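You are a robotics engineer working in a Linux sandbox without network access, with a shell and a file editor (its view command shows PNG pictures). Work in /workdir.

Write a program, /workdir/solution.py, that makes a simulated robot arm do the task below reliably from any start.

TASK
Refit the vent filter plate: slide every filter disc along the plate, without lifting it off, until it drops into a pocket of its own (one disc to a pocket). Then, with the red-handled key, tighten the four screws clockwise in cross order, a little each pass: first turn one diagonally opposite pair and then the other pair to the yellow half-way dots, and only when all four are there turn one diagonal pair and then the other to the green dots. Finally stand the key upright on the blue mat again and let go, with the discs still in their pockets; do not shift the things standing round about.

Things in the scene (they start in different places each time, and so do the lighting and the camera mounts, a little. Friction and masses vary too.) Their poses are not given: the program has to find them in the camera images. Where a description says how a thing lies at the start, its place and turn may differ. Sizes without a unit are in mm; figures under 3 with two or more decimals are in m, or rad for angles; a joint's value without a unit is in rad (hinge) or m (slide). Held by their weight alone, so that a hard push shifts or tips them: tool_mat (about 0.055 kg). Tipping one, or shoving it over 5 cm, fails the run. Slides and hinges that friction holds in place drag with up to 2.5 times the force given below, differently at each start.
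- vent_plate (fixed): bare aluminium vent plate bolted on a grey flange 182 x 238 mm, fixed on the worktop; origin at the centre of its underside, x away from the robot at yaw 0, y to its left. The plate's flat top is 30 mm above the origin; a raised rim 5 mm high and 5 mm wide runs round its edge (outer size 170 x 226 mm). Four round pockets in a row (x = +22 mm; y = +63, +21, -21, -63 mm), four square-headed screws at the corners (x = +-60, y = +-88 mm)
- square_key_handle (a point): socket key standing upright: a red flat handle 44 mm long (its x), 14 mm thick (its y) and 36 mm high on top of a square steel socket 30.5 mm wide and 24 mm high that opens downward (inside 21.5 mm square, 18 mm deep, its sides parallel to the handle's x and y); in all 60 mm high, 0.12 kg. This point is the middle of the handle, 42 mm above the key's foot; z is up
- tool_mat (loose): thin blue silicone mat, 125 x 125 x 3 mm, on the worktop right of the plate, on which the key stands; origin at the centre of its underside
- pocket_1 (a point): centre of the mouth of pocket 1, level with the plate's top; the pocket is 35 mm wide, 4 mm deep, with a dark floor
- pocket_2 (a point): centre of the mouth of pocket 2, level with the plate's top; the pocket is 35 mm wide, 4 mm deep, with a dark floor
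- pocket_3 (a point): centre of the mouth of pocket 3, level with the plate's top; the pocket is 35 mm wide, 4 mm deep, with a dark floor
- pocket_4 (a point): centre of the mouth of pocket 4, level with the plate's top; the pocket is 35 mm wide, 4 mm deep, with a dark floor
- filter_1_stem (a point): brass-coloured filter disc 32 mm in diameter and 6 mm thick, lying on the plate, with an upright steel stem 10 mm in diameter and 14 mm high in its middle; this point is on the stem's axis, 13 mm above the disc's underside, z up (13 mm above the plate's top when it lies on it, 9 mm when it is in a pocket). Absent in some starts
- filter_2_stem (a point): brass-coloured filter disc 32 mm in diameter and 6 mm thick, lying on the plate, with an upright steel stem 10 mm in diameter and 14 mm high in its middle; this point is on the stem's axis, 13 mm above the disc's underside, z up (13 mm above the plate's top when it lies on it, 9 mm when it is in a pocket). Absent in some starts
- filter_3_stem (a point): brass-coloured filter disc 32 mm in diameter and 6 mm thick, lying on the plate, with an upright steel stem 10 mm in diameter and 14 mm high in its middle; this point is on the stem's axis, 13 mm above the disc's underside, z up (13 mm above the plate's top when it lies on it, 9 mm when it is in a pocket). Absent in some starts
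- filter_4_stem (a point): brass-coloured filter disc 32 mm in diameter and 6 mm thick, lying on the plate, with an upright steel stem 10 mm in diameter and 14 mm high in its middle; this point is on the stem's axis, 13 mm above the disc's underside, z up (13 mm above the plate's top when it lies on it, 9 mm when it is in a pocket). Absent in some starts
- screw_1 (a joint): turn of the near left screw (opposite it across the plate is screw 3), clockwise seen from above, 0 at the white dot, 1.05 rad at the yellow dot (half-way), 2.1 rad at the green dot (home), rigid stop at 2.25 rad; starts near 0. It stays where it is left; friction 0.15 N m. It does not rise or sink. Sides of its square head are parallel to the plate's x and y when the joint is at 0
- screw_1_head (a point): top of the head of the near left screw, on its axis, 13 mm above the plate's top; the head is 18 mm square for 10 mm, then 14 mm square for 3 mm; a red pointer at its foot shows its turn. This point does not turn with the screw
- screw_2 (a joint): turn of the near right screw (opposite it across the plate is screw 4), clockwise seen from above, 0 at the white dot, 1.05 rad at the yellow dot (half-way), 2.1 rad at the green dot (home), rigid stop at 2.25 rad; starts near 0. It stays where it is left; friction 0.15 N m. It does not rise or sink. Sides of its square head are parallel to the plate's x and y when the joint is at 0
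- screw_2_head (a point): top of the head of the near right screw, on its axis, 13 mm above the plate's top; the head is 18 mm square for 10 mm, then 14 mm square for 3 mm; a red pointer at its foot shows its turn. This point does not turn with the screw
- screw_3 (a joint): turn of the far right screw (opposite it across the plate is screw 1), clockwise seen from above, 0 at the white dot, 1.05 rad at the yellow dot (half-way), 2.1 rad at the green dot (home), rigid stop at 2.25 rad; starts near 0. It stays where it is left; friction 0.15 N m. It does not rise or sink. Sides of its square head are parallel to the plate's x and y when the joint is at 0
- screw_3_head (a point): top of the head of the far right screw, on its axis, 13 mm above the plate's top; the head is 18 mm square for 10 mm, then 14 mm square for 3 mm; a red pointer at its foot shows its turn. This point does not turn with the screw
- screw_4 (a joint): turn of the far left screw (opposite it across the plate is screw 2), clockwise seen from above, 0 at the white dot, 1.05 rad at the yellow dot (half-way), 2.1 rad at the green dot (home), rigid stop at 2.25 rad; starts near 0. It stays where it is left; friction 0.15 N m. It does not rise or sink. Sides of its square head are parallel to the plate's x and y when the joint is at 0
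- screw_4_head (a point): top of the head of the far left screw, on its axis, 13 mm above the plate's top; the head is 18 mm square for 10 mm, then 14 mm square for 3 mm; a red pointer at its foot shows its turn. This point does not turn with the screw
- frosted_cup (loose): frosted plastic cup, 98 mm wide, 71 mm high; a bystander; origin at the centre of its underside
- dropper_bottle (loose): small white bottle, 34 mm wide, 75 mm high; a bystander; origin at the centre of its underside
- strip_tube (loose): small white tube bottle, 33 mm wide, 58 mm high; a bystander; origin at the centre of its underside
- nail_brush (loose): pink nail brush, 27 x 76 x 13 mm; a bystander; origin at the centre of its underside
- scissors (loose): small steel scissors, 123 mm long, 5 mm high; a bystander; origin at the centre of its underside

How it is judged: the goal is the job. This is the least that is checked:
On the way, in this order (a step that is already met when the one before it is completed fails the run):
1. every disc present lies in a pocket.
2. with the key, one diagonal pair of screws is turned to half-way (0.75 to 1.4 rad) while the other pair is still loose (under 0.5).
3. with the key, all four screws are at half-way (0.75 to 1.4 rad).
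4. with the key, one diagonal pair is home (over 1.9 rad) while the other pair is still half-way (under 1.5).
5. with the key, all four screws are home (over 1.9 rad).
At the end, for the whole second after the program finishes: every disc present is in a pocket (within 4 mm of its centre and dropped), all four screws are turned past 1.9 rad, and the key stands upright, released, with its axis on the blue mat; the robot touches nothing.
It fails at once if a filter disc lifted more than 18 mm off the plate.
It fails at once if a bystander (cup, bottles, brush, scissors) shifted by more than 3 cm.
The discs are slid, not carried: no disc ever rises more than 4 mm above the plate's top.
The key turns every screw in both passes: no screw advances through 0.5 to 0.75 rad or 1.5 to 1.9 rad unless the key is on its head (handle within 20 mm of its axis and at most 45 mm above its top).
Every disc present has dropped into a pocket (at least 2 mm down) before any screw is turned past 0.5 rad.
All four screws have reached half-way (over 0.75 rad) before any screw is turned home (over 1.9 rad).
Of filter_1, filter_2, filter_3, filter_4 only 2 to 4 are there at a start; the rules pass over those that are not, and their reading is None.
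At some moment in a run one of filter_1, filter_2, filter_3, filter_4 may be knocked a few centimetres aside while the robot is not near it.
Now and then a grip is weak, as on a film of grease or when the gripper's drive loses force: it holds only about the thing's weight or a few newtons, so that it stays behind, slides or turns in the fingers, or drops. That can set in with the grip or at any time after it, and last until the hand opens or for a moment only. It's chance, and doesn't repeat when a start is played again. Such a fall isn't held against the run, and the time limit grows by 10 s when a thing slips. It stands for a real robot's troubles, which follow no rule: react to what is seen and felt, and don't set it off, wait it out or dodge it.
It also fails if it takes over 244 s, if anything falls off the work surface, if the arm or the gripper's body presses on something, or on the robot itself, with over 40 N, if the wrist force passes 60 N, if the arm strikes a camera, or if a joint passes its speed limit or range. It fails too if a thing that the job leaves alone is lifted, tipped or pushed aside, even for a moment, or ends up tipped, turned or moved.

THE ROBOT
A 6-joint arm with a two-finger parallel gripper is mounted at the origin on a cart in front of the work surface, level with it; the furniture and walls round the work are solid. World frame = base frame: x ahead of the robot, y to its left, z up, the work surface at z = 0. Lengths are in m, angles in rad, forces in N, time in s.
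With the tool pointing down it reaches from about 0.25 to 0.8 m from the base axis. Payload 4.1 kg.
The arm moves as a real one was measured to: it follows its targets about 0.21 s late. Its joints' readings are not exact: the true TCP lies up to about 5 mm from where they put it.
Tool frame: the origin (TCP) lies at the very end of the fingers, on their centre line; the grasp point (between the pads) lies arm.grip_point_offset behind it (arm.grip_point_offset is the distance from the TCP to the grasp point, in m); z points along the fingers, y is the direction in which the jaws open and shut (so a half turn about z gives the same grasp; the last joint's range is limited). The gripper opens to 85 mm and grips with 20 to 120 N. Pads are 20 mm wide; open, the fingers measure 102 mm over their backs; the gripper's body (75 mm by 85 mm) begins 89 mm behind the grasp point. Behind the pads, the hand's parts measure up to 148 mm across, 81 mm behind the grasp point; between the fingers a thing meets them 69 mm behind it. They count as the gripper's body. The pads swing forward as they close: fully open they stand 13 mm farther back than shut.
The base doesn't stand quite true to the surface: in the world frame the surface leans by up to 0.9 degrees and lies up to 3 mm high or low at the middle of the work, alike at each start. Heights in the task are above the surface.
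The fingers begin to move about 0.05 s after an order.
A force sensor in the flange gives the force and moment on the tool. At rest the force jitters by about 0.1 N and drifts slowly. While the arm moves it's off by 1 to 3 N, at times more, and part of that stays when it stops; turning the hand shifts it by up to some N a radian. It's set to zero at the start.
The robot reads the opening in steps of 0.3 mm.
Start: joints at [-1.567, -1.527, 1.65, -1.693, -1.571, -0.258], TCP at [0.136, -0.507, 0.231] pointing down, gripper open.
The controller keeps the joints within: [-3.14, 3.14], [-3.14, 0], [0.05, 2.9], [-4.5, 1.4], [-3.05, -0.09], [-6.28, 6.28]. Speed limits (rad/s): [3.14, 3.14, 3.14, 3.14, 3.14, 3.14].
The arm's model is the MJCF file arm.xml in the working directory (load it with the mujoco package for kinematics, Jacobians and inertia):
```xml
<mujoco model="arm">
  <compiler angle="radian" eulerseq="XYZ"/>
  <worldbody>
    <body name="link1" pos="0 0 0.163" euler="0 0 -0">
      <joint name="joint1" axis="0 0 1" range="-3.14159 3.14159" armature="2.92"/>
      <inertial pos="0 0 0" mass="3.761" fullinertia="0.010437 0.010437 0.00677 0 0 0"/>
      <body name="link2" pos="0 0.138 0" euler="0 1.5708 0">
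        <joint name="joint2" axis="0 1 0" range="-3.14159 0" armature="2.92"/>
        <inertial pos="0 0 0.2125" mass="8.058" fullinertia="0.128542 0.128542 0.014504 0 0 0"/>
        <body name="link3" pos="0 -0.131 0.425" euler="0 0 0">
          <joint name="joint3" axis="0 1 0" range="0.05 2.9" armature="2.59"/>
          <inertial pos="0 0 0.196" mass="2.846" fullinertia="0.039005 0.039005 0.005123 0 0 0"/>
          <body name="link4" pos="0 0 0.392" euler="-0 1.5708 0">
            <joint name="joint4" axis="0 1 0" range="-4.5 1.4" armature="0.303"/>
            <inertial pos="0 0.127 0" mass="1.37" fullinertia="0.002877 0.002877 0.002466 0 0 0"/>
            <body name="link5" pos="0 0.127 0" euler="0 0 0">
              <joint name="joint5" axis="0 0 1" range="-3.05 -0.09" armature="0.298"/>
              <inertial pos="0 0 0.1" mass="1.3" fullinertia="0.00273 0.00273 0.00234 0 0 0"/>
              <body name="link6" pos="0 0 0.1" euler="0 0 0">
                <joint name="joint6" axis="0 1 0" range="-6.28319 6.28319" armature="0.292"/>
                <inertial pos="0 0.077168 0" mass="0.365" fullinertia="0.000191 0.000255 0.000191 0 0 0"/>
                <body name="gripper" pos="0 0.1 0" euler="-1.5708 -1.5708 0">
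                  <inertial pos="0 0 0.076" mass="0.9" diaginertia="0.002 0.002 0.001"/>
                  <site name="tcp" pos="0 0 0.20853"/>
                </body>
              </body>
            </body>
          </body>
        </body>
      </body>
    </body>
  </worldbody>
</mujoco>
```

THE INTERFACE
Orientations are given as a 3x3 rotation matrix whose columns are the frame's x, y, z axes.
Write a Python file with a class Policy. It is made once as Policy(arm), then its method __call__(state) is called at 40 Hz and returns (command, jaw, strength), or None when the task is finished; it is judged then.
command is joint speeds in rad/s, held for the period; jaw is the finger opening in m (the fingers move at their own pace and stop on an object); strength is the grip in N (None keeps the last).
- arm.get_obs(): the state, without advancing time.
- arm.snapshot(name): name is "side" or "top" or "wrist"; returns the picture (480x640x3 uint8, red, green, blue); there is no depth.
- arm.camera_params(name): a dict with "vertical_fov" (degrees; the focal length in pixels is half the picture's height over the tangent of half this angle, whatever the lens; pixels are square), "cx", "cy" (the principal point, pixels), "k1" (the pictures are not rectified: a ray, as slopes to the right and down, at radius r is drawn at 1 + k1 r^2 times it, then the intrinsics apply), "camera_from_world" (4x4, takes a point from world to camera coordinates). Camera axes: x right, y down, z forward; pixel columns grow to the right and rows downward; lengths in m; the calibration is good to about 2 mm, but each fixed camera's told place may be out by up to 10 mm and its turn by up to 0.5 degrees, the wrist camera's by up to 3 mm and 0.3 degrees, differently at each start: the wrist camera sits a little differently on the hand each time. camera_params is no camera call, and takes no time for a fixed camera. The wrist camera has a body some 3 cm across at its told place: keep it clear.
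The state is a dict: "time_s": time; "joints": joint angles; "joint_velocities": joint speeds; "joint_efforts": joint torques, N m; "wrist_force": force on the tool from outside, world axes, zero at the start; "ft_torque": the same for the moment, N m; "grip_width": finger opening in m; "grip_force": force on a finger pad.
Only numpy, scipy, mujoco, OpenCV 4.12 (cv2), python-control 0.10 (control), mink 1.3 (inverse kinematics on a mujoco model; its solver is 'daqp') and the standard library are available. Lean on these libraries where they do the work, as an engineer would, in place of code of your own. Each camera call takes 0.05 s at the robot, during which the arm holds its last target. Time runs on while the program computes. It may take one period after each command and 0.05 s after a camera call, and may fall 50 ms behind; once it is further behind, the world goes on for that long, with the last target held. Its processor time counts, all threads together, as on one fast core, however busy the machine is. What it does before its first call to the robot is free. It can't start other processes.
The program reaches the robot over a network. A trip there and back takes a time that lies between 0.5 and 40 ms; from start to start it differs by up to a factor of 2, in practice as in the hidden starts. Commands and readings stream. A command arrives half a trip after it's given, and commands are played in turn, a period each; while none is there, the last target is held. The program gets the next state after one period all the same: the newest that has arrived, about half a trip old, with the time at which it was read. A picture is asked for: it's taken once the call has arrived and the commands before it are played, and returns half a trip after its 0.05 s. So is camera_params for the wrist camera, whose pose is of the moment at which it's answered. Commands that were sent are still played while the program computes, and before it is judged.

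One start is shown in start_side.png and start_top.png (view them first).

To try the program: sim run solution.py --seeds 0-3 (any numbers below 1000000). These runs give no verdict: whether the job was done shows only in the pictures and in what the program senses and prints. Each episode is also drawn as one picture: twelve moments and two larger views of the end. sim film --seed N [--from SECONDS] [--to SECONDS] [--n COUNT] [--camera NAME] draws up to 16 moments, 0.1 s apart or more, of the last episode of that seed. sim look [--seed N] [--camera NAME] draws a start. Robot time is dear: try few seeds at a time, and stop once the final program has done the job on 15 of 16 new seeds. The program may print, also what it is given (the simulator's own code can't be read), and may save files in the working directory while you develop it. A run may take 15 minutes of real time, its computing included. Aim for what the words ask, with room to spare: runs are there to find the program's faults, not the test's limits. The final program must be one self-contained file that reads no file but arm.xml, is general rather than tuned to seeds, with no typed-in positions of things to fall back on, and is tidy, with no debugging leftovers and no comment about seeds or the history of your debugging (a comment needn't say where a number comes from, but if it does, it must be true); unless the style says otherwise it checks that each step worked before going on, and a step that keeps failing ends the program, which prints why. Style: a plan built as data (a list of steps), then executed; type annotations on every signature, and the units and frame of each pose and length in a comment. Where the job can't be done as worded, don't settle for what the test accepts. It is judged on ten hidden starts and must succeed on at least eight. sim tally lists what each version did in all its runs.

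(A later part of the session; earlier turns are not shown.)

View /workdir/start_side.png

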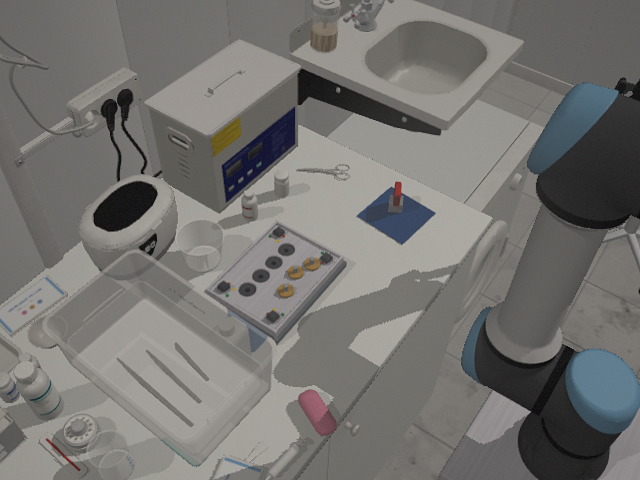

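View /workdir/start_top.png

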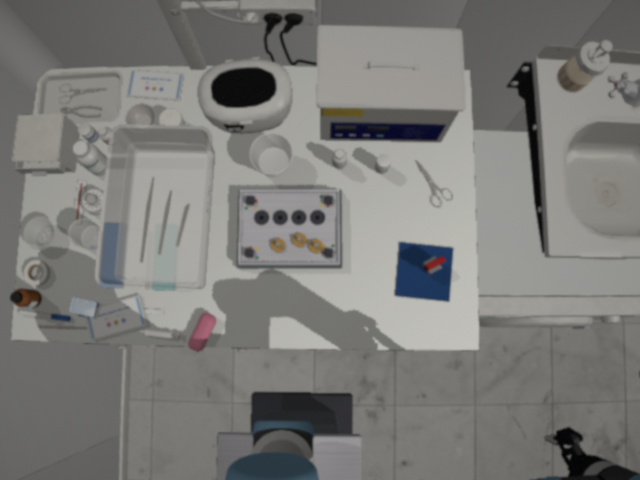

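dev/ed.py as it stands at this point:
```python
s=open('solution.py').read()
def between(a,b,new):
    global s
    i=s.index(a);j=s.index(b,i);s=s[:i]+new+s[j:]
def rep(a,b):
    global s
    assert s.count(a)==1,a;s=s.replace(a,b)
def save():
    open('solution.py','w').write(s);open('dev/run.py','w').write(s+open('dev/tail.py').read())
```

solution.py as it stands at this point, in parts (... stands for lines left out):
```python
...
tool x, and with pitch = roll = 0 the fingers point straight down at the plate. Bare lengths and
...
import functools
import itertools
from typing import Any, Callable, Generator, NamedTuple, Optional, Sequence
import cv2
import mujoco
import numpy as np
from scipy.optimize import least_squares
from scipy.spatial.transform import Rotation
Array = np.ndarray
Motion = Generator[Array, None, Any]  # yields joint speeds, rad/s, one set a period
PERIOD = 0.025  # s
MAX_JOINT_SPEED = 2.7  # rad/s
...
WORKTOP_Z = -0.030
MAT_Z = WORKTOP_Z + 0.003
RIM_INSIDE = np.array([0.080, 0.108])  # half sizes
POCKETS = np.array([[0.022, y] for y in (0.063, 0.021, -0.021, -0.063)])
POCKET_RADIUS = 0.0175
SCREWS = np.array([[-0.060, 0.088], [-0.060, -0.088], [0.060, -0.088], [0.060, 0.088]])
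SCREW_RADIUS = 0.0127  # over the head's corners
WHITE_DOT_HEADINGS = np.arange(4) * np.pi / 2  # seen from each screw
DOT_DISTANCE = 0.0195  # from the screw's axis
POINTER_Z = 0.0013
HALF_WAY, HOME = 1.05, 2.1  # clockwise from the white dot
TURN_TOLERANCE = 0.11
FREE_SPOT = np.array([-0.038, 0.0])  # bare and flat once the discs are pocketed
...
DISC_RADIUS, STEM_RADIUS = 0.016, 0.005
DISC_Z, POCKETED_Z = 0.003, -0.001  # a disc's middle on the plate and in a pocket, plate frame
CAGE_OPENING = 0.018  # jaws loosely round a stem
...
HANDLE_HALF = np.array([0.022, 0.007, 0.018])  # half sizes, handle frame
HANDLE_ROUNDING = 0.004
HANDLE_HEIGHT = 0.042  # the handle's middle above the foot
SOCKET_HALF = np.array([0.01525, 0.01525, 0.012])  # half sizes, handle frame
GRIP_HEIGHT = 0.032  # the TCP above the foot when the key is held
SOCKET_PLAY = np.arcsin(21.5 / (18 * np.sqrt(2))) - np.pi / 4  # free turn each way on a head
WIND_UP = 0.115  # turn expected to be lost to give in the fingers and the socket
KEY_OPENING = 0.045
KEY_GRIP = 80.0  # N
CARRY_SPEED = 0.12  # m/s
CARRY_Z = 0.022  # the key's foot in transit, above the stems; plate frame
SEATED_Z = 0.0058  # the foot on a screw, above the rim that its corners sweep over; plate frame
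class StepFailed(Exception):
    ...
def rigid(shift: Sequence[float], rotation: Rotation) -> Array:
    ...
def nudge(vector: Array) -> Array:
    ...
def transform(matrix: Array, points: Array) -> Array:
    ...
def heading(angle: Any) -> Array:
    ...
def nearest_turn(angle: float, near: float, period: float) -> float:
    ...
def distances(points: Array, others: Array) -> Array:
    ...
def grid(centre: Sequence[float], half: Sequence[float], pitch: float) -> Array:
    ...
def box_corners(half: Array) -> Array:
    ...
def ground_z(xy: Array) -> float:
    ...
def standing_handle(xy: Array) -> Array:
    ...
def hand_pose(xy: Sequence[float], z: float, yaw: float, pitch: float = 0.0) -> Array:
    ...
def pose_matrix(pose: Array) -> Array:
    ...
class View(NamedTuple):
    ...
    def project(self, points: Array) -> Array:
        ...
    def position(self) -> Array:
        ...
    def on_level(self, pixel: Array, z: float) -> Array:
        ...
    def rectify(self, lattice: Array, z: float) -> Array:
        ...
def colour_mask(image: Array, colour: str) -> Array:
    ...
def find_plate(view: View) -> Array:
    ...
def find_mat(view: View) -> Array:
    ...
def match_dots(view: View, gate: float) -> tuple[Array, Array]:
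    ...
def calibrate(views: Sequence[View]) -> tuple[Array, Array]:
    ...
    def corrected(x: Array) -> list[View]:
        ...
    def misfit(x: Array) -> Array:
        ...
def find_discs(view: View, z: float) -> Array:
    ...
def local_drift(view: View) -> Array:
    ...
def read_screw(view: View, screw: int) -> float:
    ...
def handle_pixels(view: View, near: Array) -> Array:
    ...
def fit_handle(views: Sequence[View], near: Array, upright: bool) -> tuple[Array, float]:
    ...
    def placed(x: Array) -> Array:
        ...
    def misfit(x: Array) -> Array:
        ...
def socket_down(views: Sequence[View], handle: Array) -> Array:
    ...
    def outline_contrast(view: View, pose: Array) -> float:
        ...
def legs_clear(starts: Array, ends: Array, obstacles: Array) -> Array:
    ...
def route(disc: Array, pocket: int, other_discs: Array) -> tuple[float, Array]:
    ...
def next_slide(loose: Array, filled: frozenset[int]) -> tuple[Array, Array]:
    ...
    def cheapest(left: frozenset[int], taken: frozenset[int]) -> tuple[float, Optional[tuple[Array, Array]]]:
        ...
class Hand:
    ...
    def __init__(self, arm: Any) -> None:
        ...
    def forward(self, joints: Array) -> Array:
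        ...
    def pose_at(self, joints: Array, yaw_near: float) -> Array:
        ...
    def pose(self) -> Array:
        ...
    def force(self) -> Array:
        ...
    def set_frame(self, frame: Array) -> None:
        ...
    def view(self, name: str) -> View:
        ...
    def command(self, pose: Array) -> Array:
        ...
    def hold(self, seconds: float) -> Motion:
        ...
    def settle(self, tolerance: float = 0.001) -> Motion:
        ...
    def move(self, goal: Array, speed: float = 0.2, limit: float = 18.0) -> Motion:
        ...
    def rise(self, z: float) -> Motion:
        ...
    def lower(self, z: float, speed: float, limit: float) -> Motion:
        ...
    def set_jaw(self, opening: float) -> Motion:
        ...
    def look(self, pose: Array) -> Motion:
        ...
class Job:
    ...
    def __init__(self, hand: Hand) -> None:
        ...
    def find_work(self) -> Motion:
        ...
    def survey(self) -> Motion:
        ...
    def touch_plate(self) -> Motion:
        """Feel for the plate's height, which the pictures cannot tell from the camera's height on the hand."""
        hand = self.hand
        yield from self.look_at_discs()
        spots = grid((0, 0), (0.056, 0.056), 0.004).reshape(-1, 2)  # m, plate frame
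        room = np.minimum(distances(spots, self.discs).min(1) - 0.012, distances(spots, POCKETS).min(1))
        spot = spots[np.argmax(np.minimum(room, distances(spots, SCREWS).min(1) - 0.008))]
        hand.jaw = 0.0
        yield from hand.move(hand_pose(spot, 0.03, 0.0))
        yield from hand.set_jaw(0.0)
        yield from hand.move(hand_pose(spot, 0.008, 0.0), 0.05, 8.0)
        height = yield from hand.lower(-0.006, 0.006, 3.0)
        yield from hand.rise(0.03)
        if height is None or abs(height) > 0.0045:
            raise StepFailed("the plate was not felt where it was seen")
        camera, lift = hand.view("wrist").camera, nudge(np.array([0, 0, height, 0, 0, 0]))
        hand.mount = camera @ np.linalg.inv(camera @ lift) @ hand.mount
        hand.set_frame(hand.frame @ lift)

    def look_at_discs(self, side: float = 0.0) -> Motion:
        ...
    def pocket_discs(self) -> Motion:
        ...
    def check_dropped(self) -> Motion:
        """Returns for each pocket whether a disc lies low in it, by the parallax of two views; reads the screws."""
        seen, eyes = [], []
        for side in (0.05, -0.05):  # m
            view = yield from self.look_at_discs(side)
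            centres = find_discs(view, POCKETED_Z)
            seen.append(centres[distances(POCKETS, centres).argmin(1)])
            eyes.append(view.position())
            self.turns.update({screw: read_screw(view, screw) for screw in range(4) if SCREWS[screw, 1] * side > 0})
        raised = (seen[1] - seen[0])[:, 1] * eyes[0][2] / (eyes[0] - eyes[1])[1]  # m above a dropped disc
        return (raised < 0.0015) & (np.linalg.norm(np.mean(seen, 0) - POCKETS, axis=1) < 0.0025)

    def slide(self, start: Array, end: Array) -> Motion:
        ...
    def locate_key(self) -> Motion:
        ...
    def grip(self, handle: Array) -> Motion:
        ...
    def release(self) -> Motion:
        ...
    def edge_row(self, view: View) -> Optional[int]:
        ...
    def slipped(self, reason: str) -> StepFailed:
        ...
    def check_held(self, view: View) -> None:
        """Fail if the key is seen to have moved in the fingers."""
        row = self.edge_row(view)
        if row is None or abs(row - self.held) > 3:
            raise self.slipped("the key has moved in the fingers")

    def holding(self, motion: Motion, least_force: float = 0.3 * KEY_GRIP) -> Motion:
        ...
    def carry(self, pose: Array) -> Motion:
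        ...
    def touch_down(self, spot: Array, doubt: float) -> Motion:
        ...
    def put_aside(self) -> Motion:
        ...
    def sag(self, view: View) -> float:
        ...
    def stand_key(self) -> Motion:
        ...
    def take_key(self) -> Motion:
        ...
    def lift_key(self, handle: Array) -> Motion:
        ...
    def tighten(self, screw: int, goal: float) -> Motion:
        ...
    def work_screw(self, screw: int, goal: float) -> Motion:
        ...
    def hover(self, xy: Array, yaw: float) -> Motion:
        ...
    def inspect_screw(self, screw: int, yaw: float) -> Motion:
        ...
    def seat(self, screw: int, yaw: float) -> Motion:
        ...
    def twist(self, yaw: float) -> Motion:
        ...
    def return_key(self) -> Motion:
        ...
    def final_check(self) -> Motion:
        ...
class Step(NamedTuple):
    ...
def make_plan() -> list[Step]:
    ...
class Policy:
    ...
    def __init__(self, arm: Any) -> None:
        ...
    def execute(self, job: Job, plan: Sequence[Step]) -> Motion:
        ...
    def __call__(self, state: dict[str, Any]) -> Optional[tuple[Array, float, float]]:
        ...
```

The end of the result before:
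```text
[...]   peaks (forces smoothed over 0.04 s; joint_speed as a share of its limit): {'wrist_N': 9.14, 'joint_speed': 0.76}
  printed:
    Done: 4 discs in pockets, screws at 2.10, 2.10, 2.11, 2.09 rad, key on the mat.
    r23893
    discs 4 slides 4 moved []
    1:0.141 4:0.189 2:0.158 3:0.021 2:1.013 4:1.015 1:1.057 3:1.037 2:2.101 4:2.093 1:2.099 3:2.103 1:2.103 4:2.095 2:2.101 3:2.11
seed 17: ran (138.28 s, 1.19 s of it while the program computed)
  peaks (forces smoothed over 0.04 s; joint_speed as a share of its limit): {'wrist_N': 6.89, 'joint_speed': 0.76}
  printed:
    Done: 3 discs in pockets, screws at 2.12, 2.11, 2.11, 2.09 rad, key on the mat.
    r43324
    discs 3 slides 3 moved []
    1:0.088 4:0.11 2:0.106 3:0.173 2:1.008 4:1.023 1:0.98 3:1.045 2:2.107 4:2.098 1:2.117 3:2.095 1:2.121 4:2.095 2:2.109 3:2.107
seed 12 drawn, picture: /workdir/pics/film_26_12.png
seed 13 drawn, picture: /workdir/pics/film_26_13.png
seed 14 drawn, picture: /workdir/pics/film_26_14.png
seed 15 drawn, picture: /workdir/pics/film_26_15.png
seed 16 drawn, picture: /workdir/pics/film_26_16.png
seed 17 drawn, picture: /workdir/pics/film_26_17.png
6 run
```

```bash
cd /workdir; cat > dev/a5.py <<'E'
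import sys,pickle,glob,time;sys.path.insert(0,'.')
from solution import *
np.set_printoptions(precision=2,suppress=True,linewidth=170)
for f in glob.glob('data/r*.pkl'):
    V,L=pickle.load(open(f,'rb'));W=[View(*v['v']) for v in V[-2:]]
    seen=[(c:=find_discs(w,POCKETED_Z))[c[:,1].argsort()] for w in W];e=[w.position() for w in W]
    r=(seen[1]-seen[0])[:,1]*e[0][2]/(e[0]-e[1])[1]
    v=[v for v in V if v['f']=='seat'][0];w=View(*v['v'])
    rows=[int(l.split()[2]) for l in open(f[:-3]+'txt') if 'rows' in l]
    pr=w.project(transform(pose_matrix(v['pose']),np.array([[-.019,0,-.028],[-.019,0,-.018]])))[:,1]
    print('raised',r*1e3,'off',distances(np.mean(seen,0),POCKETS).min(1)*1e3,'rows',min(rows),max(rows),pr,'misfit',[l.split()[-1][:-1] for l in open(f[:-3]+'txt') if 'fit_h' in l],[l.split()[-1][:7] for l in open(f[:-3]+'txt') if 'lower' in l and 'None' not in l])
rng=np.random.default_rng(0);bad=0;N=[];tm=0
for t in range(300):
    D=[]
    while len(D)<4:
        p=rng.uniform([-.064,-.092],[.064,.092]) if len(D)<2 else rng.uniform([-.045,-.07],[-.02,.07])
        if distances(p,SCREWS).min()>.027 and distances(p,POCKETS).min()>.008 and all(np.linalg.norm(p-q)>.032 for q in D):D.append(p)
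    D=np.array(D);D0=D.copy();F=set();n=0
    try:
        while len(D):
            t0=time.time();a,b=next_slide(D,frozenset(F));tm=max(tm,time.time()-t0);i=distances(a,D).argmin();n+=1
            if distances(b,POCKETS).min()<.002:F.add(int(distances(b,POCKETS).argmin()));D=np.delete(D,i,0)
            else:D[i]=b+rng.normal(0,.0005,2)
            if n>12:raise StepFailed('loop')
        N.append(n)
    except StepFailed as e:bad+=1;print(e,(D*1e3).round().tolist(),F)
print(bad,np.bincount(N),tm)
E
python dev/a5.py; sim film --seed 17 --from 19.5 --to 22.5 --n 12 --camera wrist
```

View /workdir/pics/part_4_17.png

View /workdir/pics/film_26_17.png

```text
raised [ 0.77  0.52 -0.68 -0.77] off [1.03 0.71 0.82 1.01] rows 395 399 [394.62 379.61] misfit ['0.85', '0.5', '0.74', '0.34', '0.55', '0.5'] ['-0.0020', '0.03264', '0.00547']
raised [-0.41  0.22  0.28  0.52] off [0.95 0.91 1.27 1.15] rows 392 394 [392.57 377.53] misfit ['0.37', '0.71', '0.59', '0.25', '0.73', '0.52'] ['-0.0029', '0.03292', '0.00545']
raised [-0.35  0.39  0.22] off [0.9  1.3  0.89] rows 388 391 [389.07 374.17] misfit ['0.7', '0.74', '0.76', '0.28', '0.99', '0.65'] ['-0.0033', '0.03251', '0.00537']
raised [0.08 0.21 0.29 0.22] off [1.28 0.83 1.   1.24] rows 392 394 [391.37 376.39] misfit ['0.32', '0.54', '0.51', '0.18', '0.53', '0.44'] ['-0.0034', '0.03276', '0.00547']
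raised [0.05 0.22 0.36 0.31] off [0.84 1.46 1.   1.08] rows 393 395 [393.37 378.39] misfit ['0.76', '0.42', '0.61', '0.26', '0.52', '0.48'] ['-0.0030', '0.03267', '0.00550']
raised [0.34 0.48 0.38 0.13] off [0.81 0.77 0.94 1.09] rows 397 399 [397.69 382.49] misfit ['0.65', '0.42', '0.58', '0.39', '0.4', '0.49'] ['-0.0029', '0.03268', '0.00539']
0 [  0   0   0   0 285  15] 0.46429896354675293
picture: /workdir/pics/part_4_17.png
```

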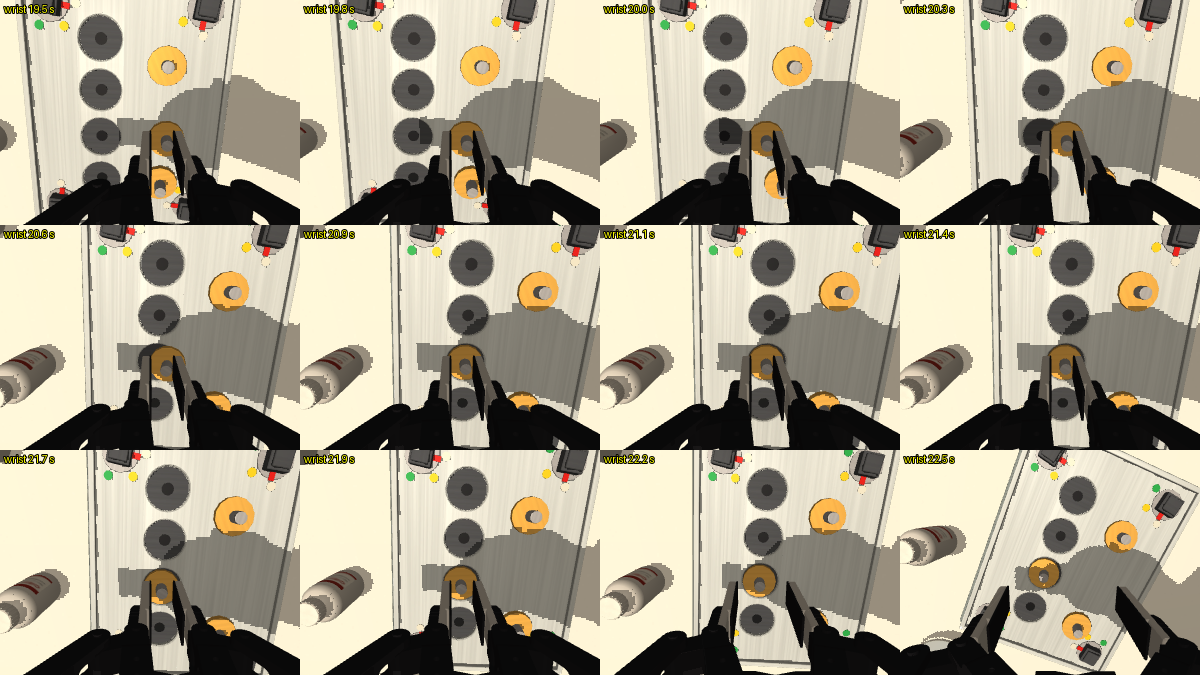

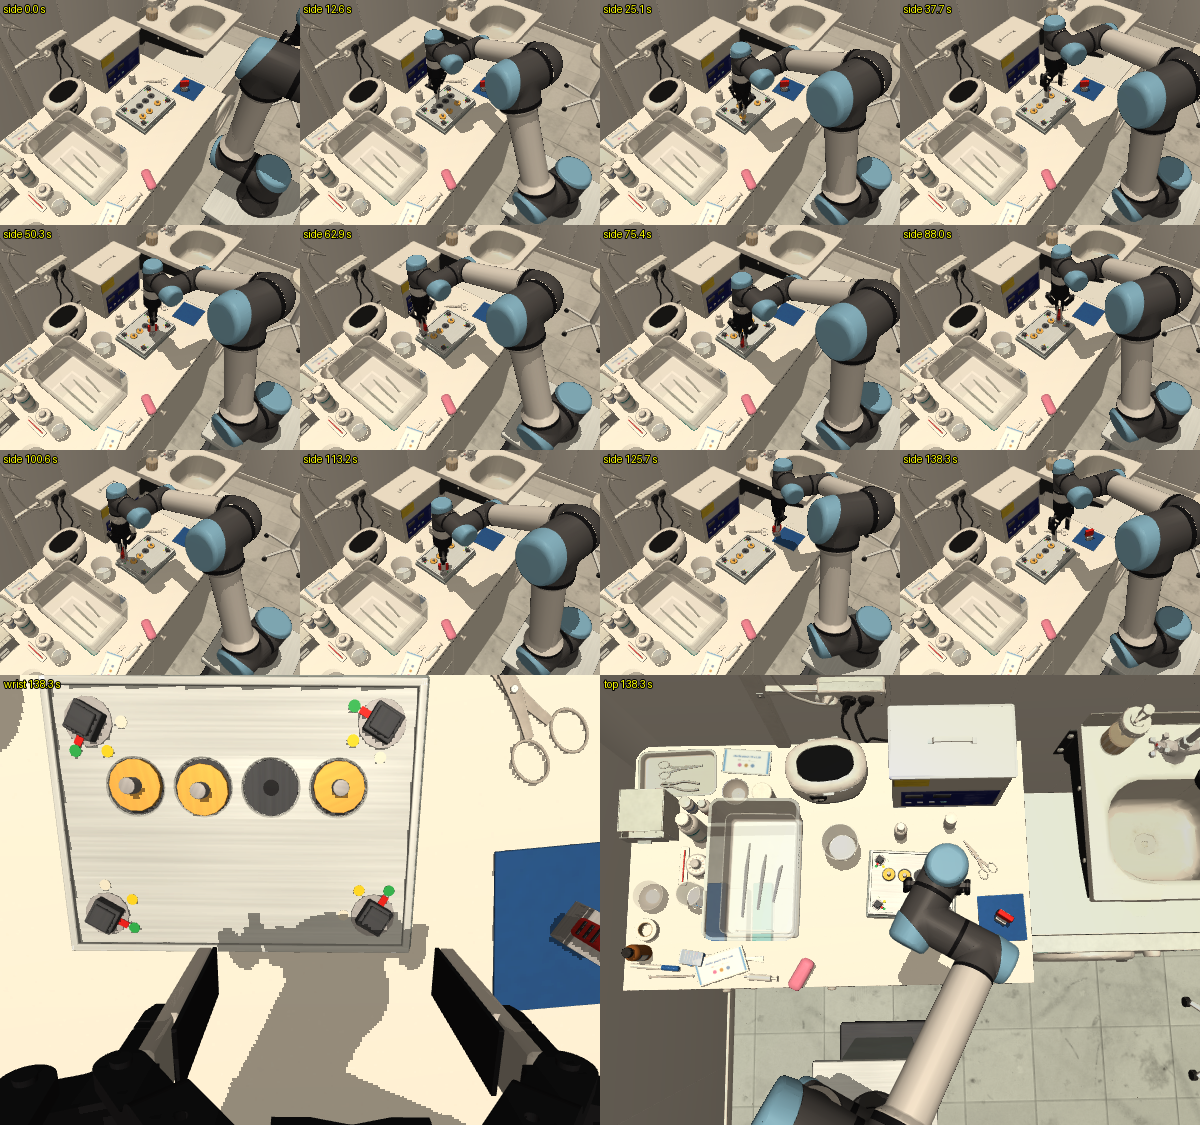

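```bash
cd /workdir; cat > dev/e6.py <<'E'
from ed import *
rep("hand.lower(-0.006, 0.006, 3.0)","hand.lower(-0.009, 0.006, 3.0)")
rep("height is None or abs(height) > 0.0045","height is None or height > 0.006")
rep("abs(row - self.held) > 3:","abs(row - self.held) > 4:  # px")
rep("(raised < 0.0015)","(raised < 0.0018)")
save()
E
python dev/e6.py; sim run solution.py --seeds 100-107 | grep -v drawn
```

```text
seed 100: ran (129.2 s, 0.65 s of it while the program computed)
  peaks (forces smoothed over 0.04 s; joint_speed as a share of its limit): {'wrist_N': 12.82, 'joint_speed': 0.75}
  printed:
    Done: 2 discs in pockets, screws at 2.10, 2.11, 2.11, 2.10 rad, key on the mat.
seed 101: ran (151.42 s, 1.1 s of it while the program computed)
  peaks (forces smoothed over 0.04 s; joint_speed as a share of its limit): {'wrist_N': 8.27, 'joint_speed': 0.73}
  printed:
    53.5 s: 'take the key', try 1: the grip on the key gave way
    Done: 4 discs in pockets, screws at 2.13, 2.10, 2.09, 2.11 rad, key on the mat.
seed 102: ran (145.25 s, 1.06 s of it while the program computed)
  peaks (forces smoothed over 0.04 s; joint_speed as a share of its limit): {'wrist_N': 12.65, 'joint_speed': 0.78}
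  printed:
    Done: 4 discs in pockets, screws at 2.11, 2.11, 2.11, 2.10 rad, key on the mat.
seed 103: ran (146.3 s, 0.76 s of it while the program computed)
  peaks (forces smoothed over 0.04 s; joint_speed as a share of its limit): {'wrist_N': 10.97, 'joint_speed': 0.78}
  printed:
    46.6 s: 'take the key', try 1: the grip on the key gave way
    Done: 3 discs in pockets, screws at 2.12, 2.10, 2.11, 2.09 rad, key on the mat.
seed 104: ran (137.4 s, 0.9 s of it while the program computed)
  peaks (forces smoothed over 0.04 s; joint_speed as a share of its limit): {'wrist_N': 9.51, 'joint_speed': 0.77}
  printed:
    Done: 3 discs in pockets, screws at 2.10, 2.11, 2.09, 2.09 rad, key on the mat.
seed 105: ran (130.92 s, 0.78 s of it while the program computed)
  peaks (forces smoothed over 0.04 s; joint_speed as a share of its limit): {'wrist_N': 8.01, 'joint_speed': 0.74}
  printed:
    Done: 2 discs in pockets, screws at 2.11, 2.11, 2.11, 2.10 rad, key on the mat.
seed 106: ran (146.64 s, 1.39 s of it while the program computed)
  peaks (forces smoothed over 0.04 s; joint_speed as a share of its limit): {'wrist_N': 9.16, 'joint_speed': 0.75}
  printed:
    Done: 4 discs in pockets, screws at 2.13, 2.11, 2.11, 2.10 rad, key on the mat.
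seed 107: ran (139.14 s, 0.85 s of it while the program computed)
  peaks (forces smoothed over 0.04 s; joint_speed as a share of its limit): {'wrist_N': 9.45, 'joint_speed': 0.74}
  printed:
    Done: 3 discs in pockets, screws at 2.13, 2.11, 2.11, 2.10 rad, key on the mat.
8 run
```

```bash
cd /workdir; sim run solution.py --seeds 108-115 | grep -v drawn; python -c "
from dev.mont import *;import glob
fs=[sorted(glob.glob(f'pics/film_*_{s}.png')) for s in range(100,116)];print(fs)
mont([cv2.resize(cv2.imread(f[-1])[675:,:,::-1],None,fx=.55,fy=.55,interpolation=cv2.INTER_AREA) for f in fs if f],3)"; sim tally solution.py
```

View /workdir/m.png

```text
seed 108: ran (143.2 s, 1.19 s of it while the program computed)
  peaks (forces smoothed over 0.04 s; joint_speed as a share of its limit): {'wrist_N': 9.63, 'joint_speed': 0.75}
  printed:
    Done: 4 discs in pockets, screws at 2.10, 2.11, 2.11, 2.09 rad, key on the mat.
seed 109: ran (131.19 s, 0.8 s of it while the program computed)
  peaks (forces smoothed over 0.04 s; joint_speed as a share of its limit): {'wrist_N': 8.72, 'joint_speed': 0.72}
  printed:
    Done: 2 discs in pockets, screws at 2.09, 2.10, 2.12, 2.09 rad, key on the mat.
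seed 110: ran (132.51 s, 0.67 s of it while the program computed)
  peaks (forces smoothed over 0.04 s; joint_speed as a share of its limit): {'wrist_N': 11.66, 'joint_speed': 0.72}
  printed:
    Done: 2 discs in pockets, screws at 2.11, 2.12, 2.12, 2.10 rad, key on the mat.
seed 111: ran (131.47 s, 0.66 s of it while the program computed)
  peaks (forces smoothed over 0.04 s; joint_speed as a share of its limit): {'wrist_N': 8.33, 'joint_speed': 0.74}
  printed:
    Done: 2 discs in pockets, screws at 2.12, 2.11, 2.11, 2.10 rad, key on the mat.
seed 112: ran (146.56 s, 1.05 s of it while the program computed)
  peaks (forces smoothed over 0.04 s; joint_speed as a share of its limit): {'wrist_N': 7.17, 'joint_speed': 0.75}
  printed:
    Done: 4 discs in pockets, screws at 2.09, 2.10, 2.12, 2.10 rad, key on the mat.
seed 113: ran (131.66 s, 0.75 s of it while the program computed)
  peaks (forces smoothed over 0.04 s; joint_speed as a share of its limit): {'wrist_N': 10.69, 'joint_speed': 0.74}
  printed:
    Done: 2 discs in pockets, screws at 2.13, 2.11, 2.12, 2.09 rad, key on the mat.
seed 114: ran (129.84 s, 0.74 s of it while the program computed)
  peaks (forces smoothed over 0.04 s; joint_speed as a share of its limit): {'wrist_N': 10.71, 'joint_speed': 0.77}
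  printed:
    Done: 2 discs in pockets, screws at 2.12, 2.10, 2.12, 2.09 rad, key on the mat.
seed 115: stopped at 244.01 s: out of time (244.01 s, 5.98 s of it while the program computed)
  peaks (forces smoothed over 0.04 s; joint_speed as a share of its limit): {'wrist_N': 11.87, 'joint_speed': 0.77}
  printed:
    85.2 s: 'pocket the discs', try 1: a disc will not drop into a pocket
    158.9 s: 'pocket the discs', try 2: a disc will not drop into a pocket
    232.7 s: 'pocket the discs', try 3: a disc will not drop into a pocket
8 run
[['pics/film_34_100.png'], ['pics/film_34_101.png'], ['pics/film_34_102.png'], ['pics/film_34_103.png'], ['pics/film_34_104.png'], ['pics/film_34_105.png'], ['pics/film_34_106.png'], ['pics/film_34_107.png'], ['pics/film_42_108.png'], ['pics/film_42_109.png'], ['pics/film_42_110.png'], ['pics/film_42_111.png'], ['pics/film_42_112.png'], ['pics/film_42_113.png'], ['pics/film_42_114.png'], ['pics/film_42_115.png']]
version 1, dev/p0.py: 2 runs, on seeds 1-2; peak wrist force 0 N, highest fall 0 mm, largest shift of a thing to be left alone 0 mm
version 2, dev/p1.py: 4 runs, on seeds 1-2,5-6; peak wrist force 1 N, highest fall 0 mm, largest shift of a thing to be left alone 0 mm
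version 3, dev/run.py: 1 runs, on seeds 5; peak wrist force 9 N, highest fall 0 mm, largest shift of a thing to be left alone 0 mm
version 4, dev/run.py: 4 runs, on seeds 0-3; peak wrist force 13 N, highest fall 0 mm, largest shift of a thing to be left alone 0 mm
version 5, dev/run.py: 6 runs, on seeds 6-11; peak wrist force 12 N, highest fall 0 mm, largest shift of a thing to be left alone 0 mm
version 6, dev/i1.py: 1 runs, on seeds 8; peak wrist force 11 N, highest fall 39 mm, largest shift of a thing to be left alone 0 mm
version 7, dev/i2.py: 1 runs, on seeds 9; peak wrist force 10 N, highest fall 26 mm, largest shift of a thing to be left alone 0 mm
version 8, dev/i3.py: 1 runs, on seeds 3; peak wrist force 11 N, highest fall 1 mm, largest shift of a thing to be left alone 0 mm
version 9, dev/run.py: 6 runs, on seeds 12-17; peak wrist force 12 N, highest fall 0 mm, largest shift of a thing to be left alone 0 mm
version 10, solution.py as it stands: 16 runs, on seeds 100-115; peak wrist force 13 N, highest fall 0 mm, largest shift of a thing to be left alone 0 mm
```

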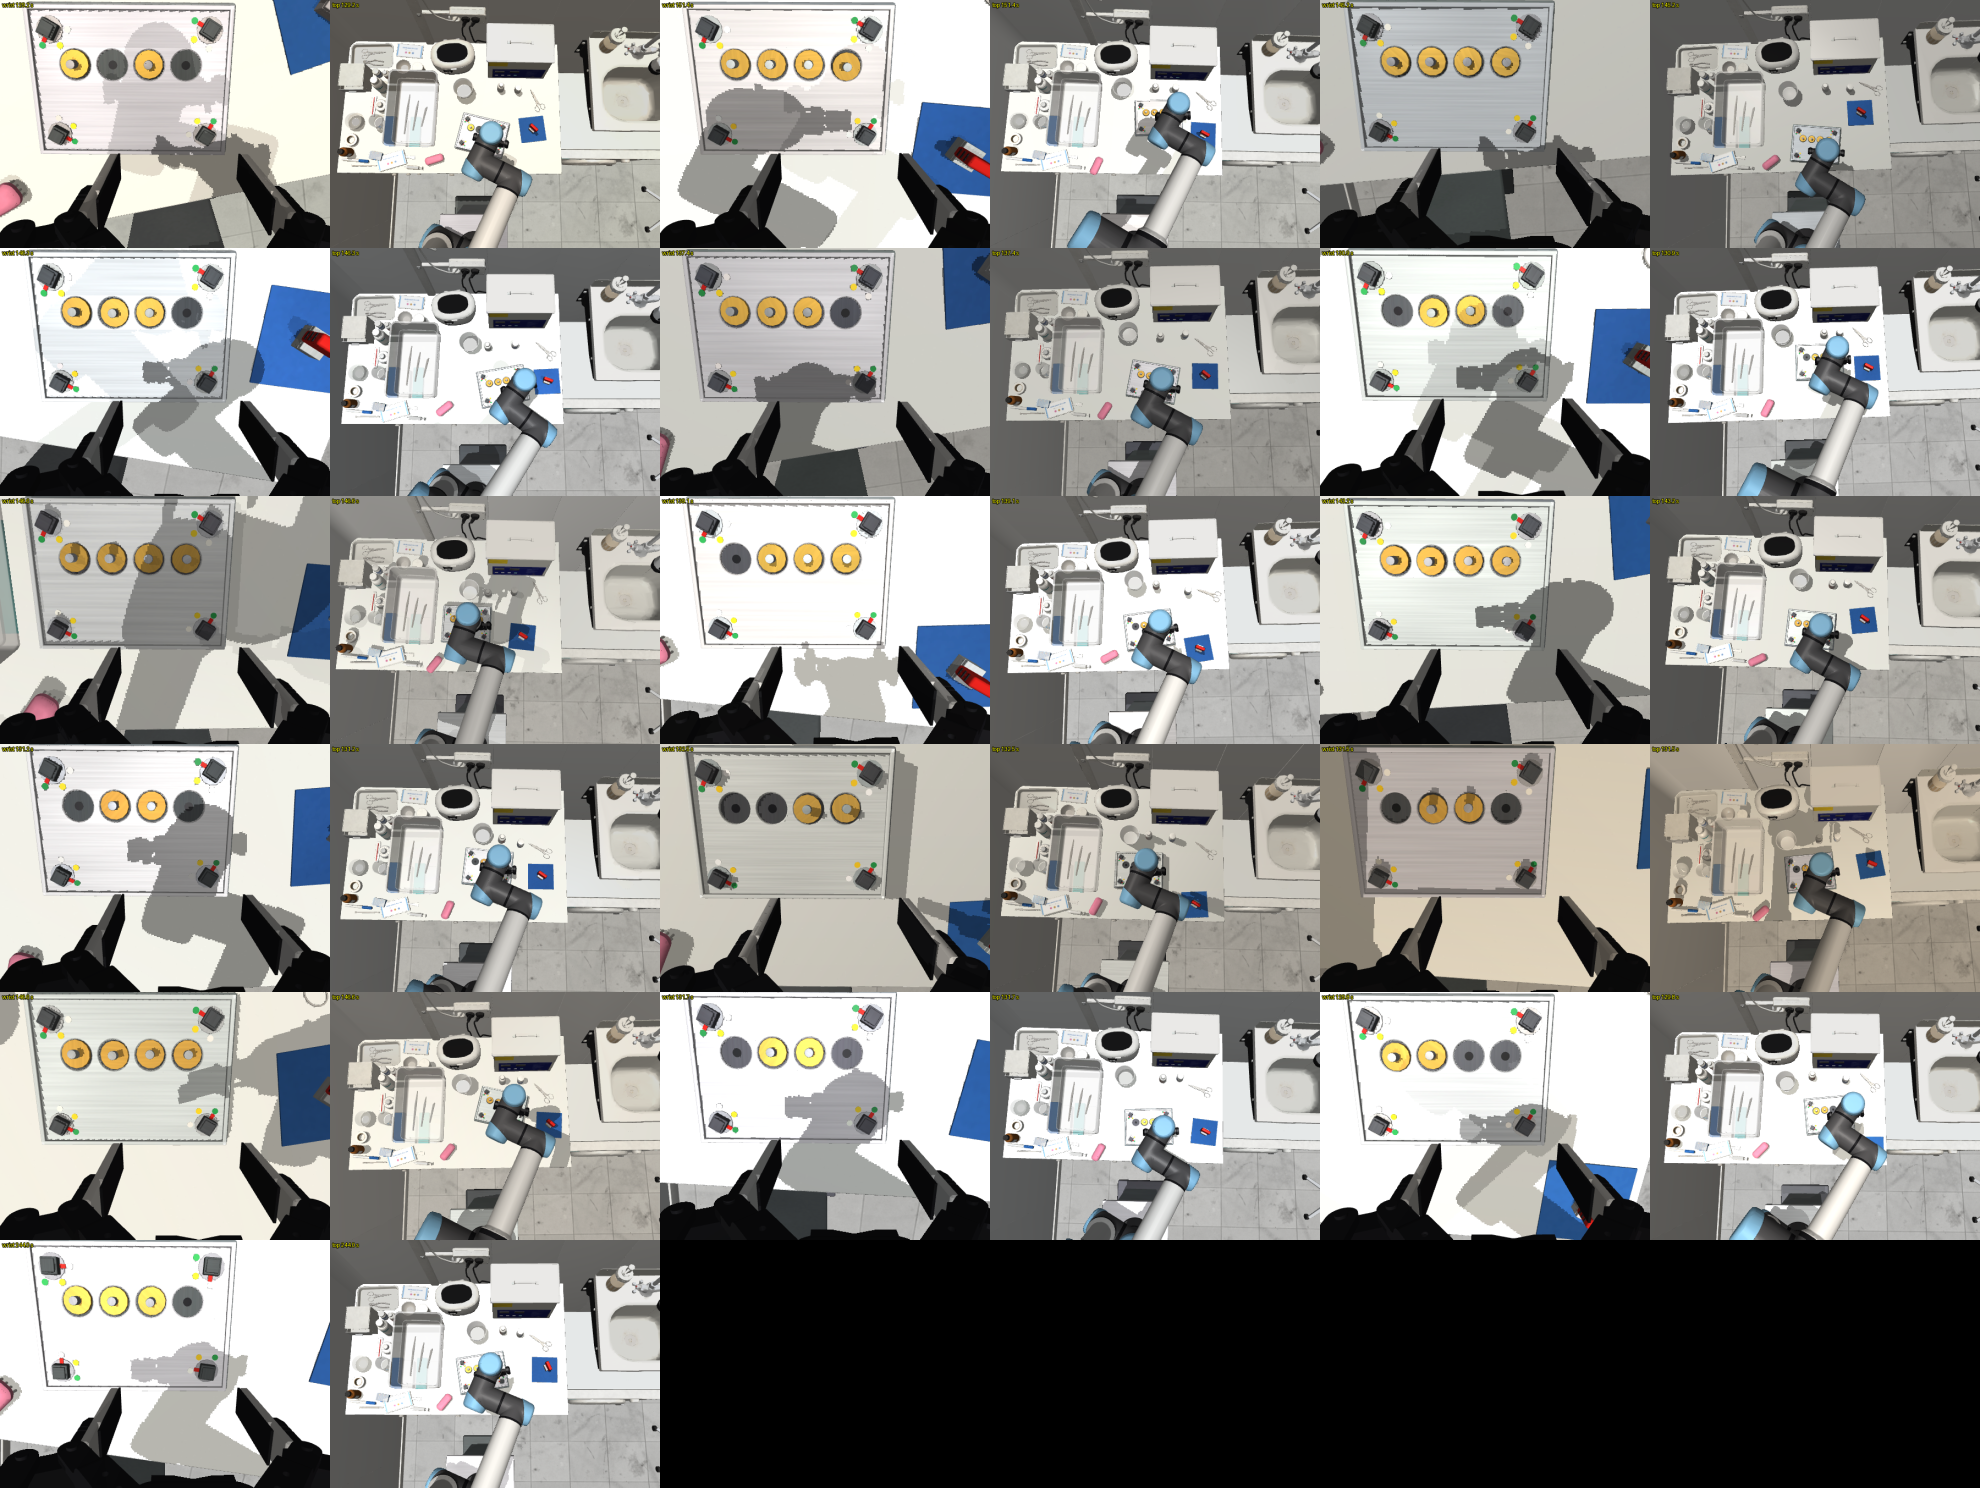

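```bash
cd /workdir; sim film --seed 115 --from 36 --to 54 --n 12 --camera wrist; python - <<'E'
import ast,re
s=open('solution.py').read();t=ast.parse(s)
print([f.name for f in ast.walk(t) if isinstance(f,ast.FunctionDef) and (f.returns is None or any(a.annotation is None and a.arg!='self' for a in f.args.args))])
print([n for n in set(re.findall(r'\b[A-Z][A-Z_]{3,}\b',s))|{f.name for f in ast.walk(t) if isinstance(f,ast.FunctionDef)} if len(re.findall(r'\b'+n+r'\b',s))<2], re.findall(r'seed|pickle|open\(|debug',s))
E
rm -rf data l.txt
```

View /workdir/pics/part_5_115.png

```text
picture: /workdir/pics/part_5_115.png
[]
['CHAIN_APPROX_SIMPLE', 'MORPH_GRADIENT', '__call__', 'INTER_LINEAR', 'BORDER_CONSTANT', 'RETR_EXTERNAL', 'TM_CCOEFF_NORMED', 'MORPH_CROSS'] []
```

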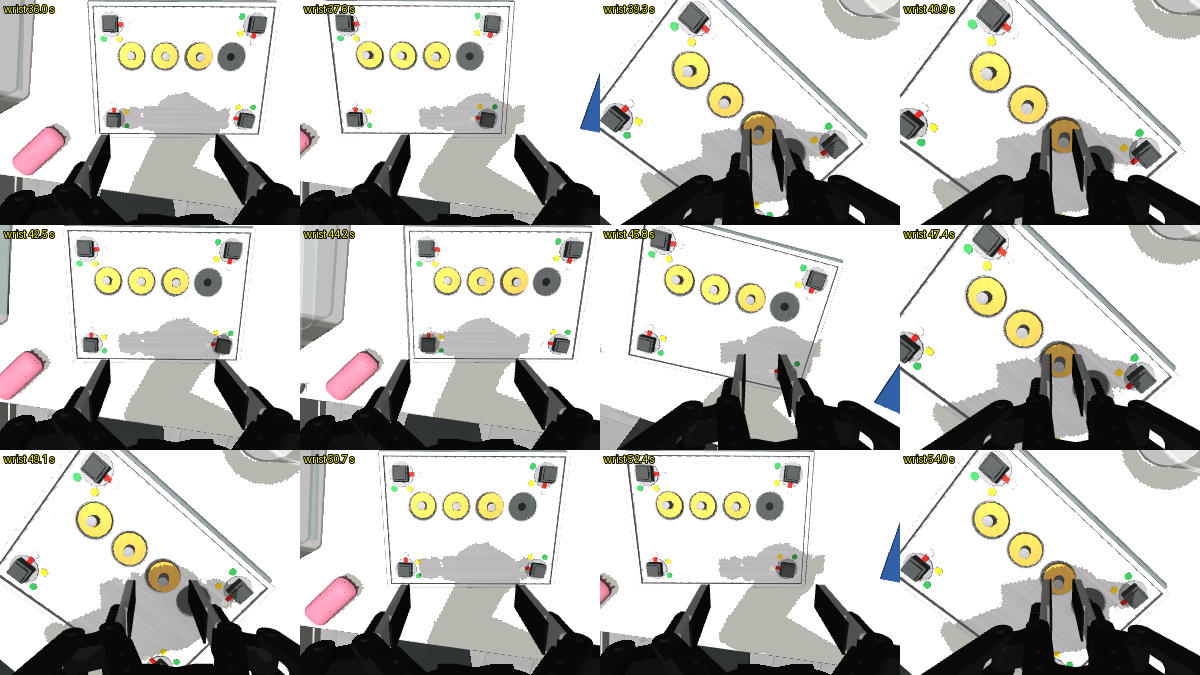

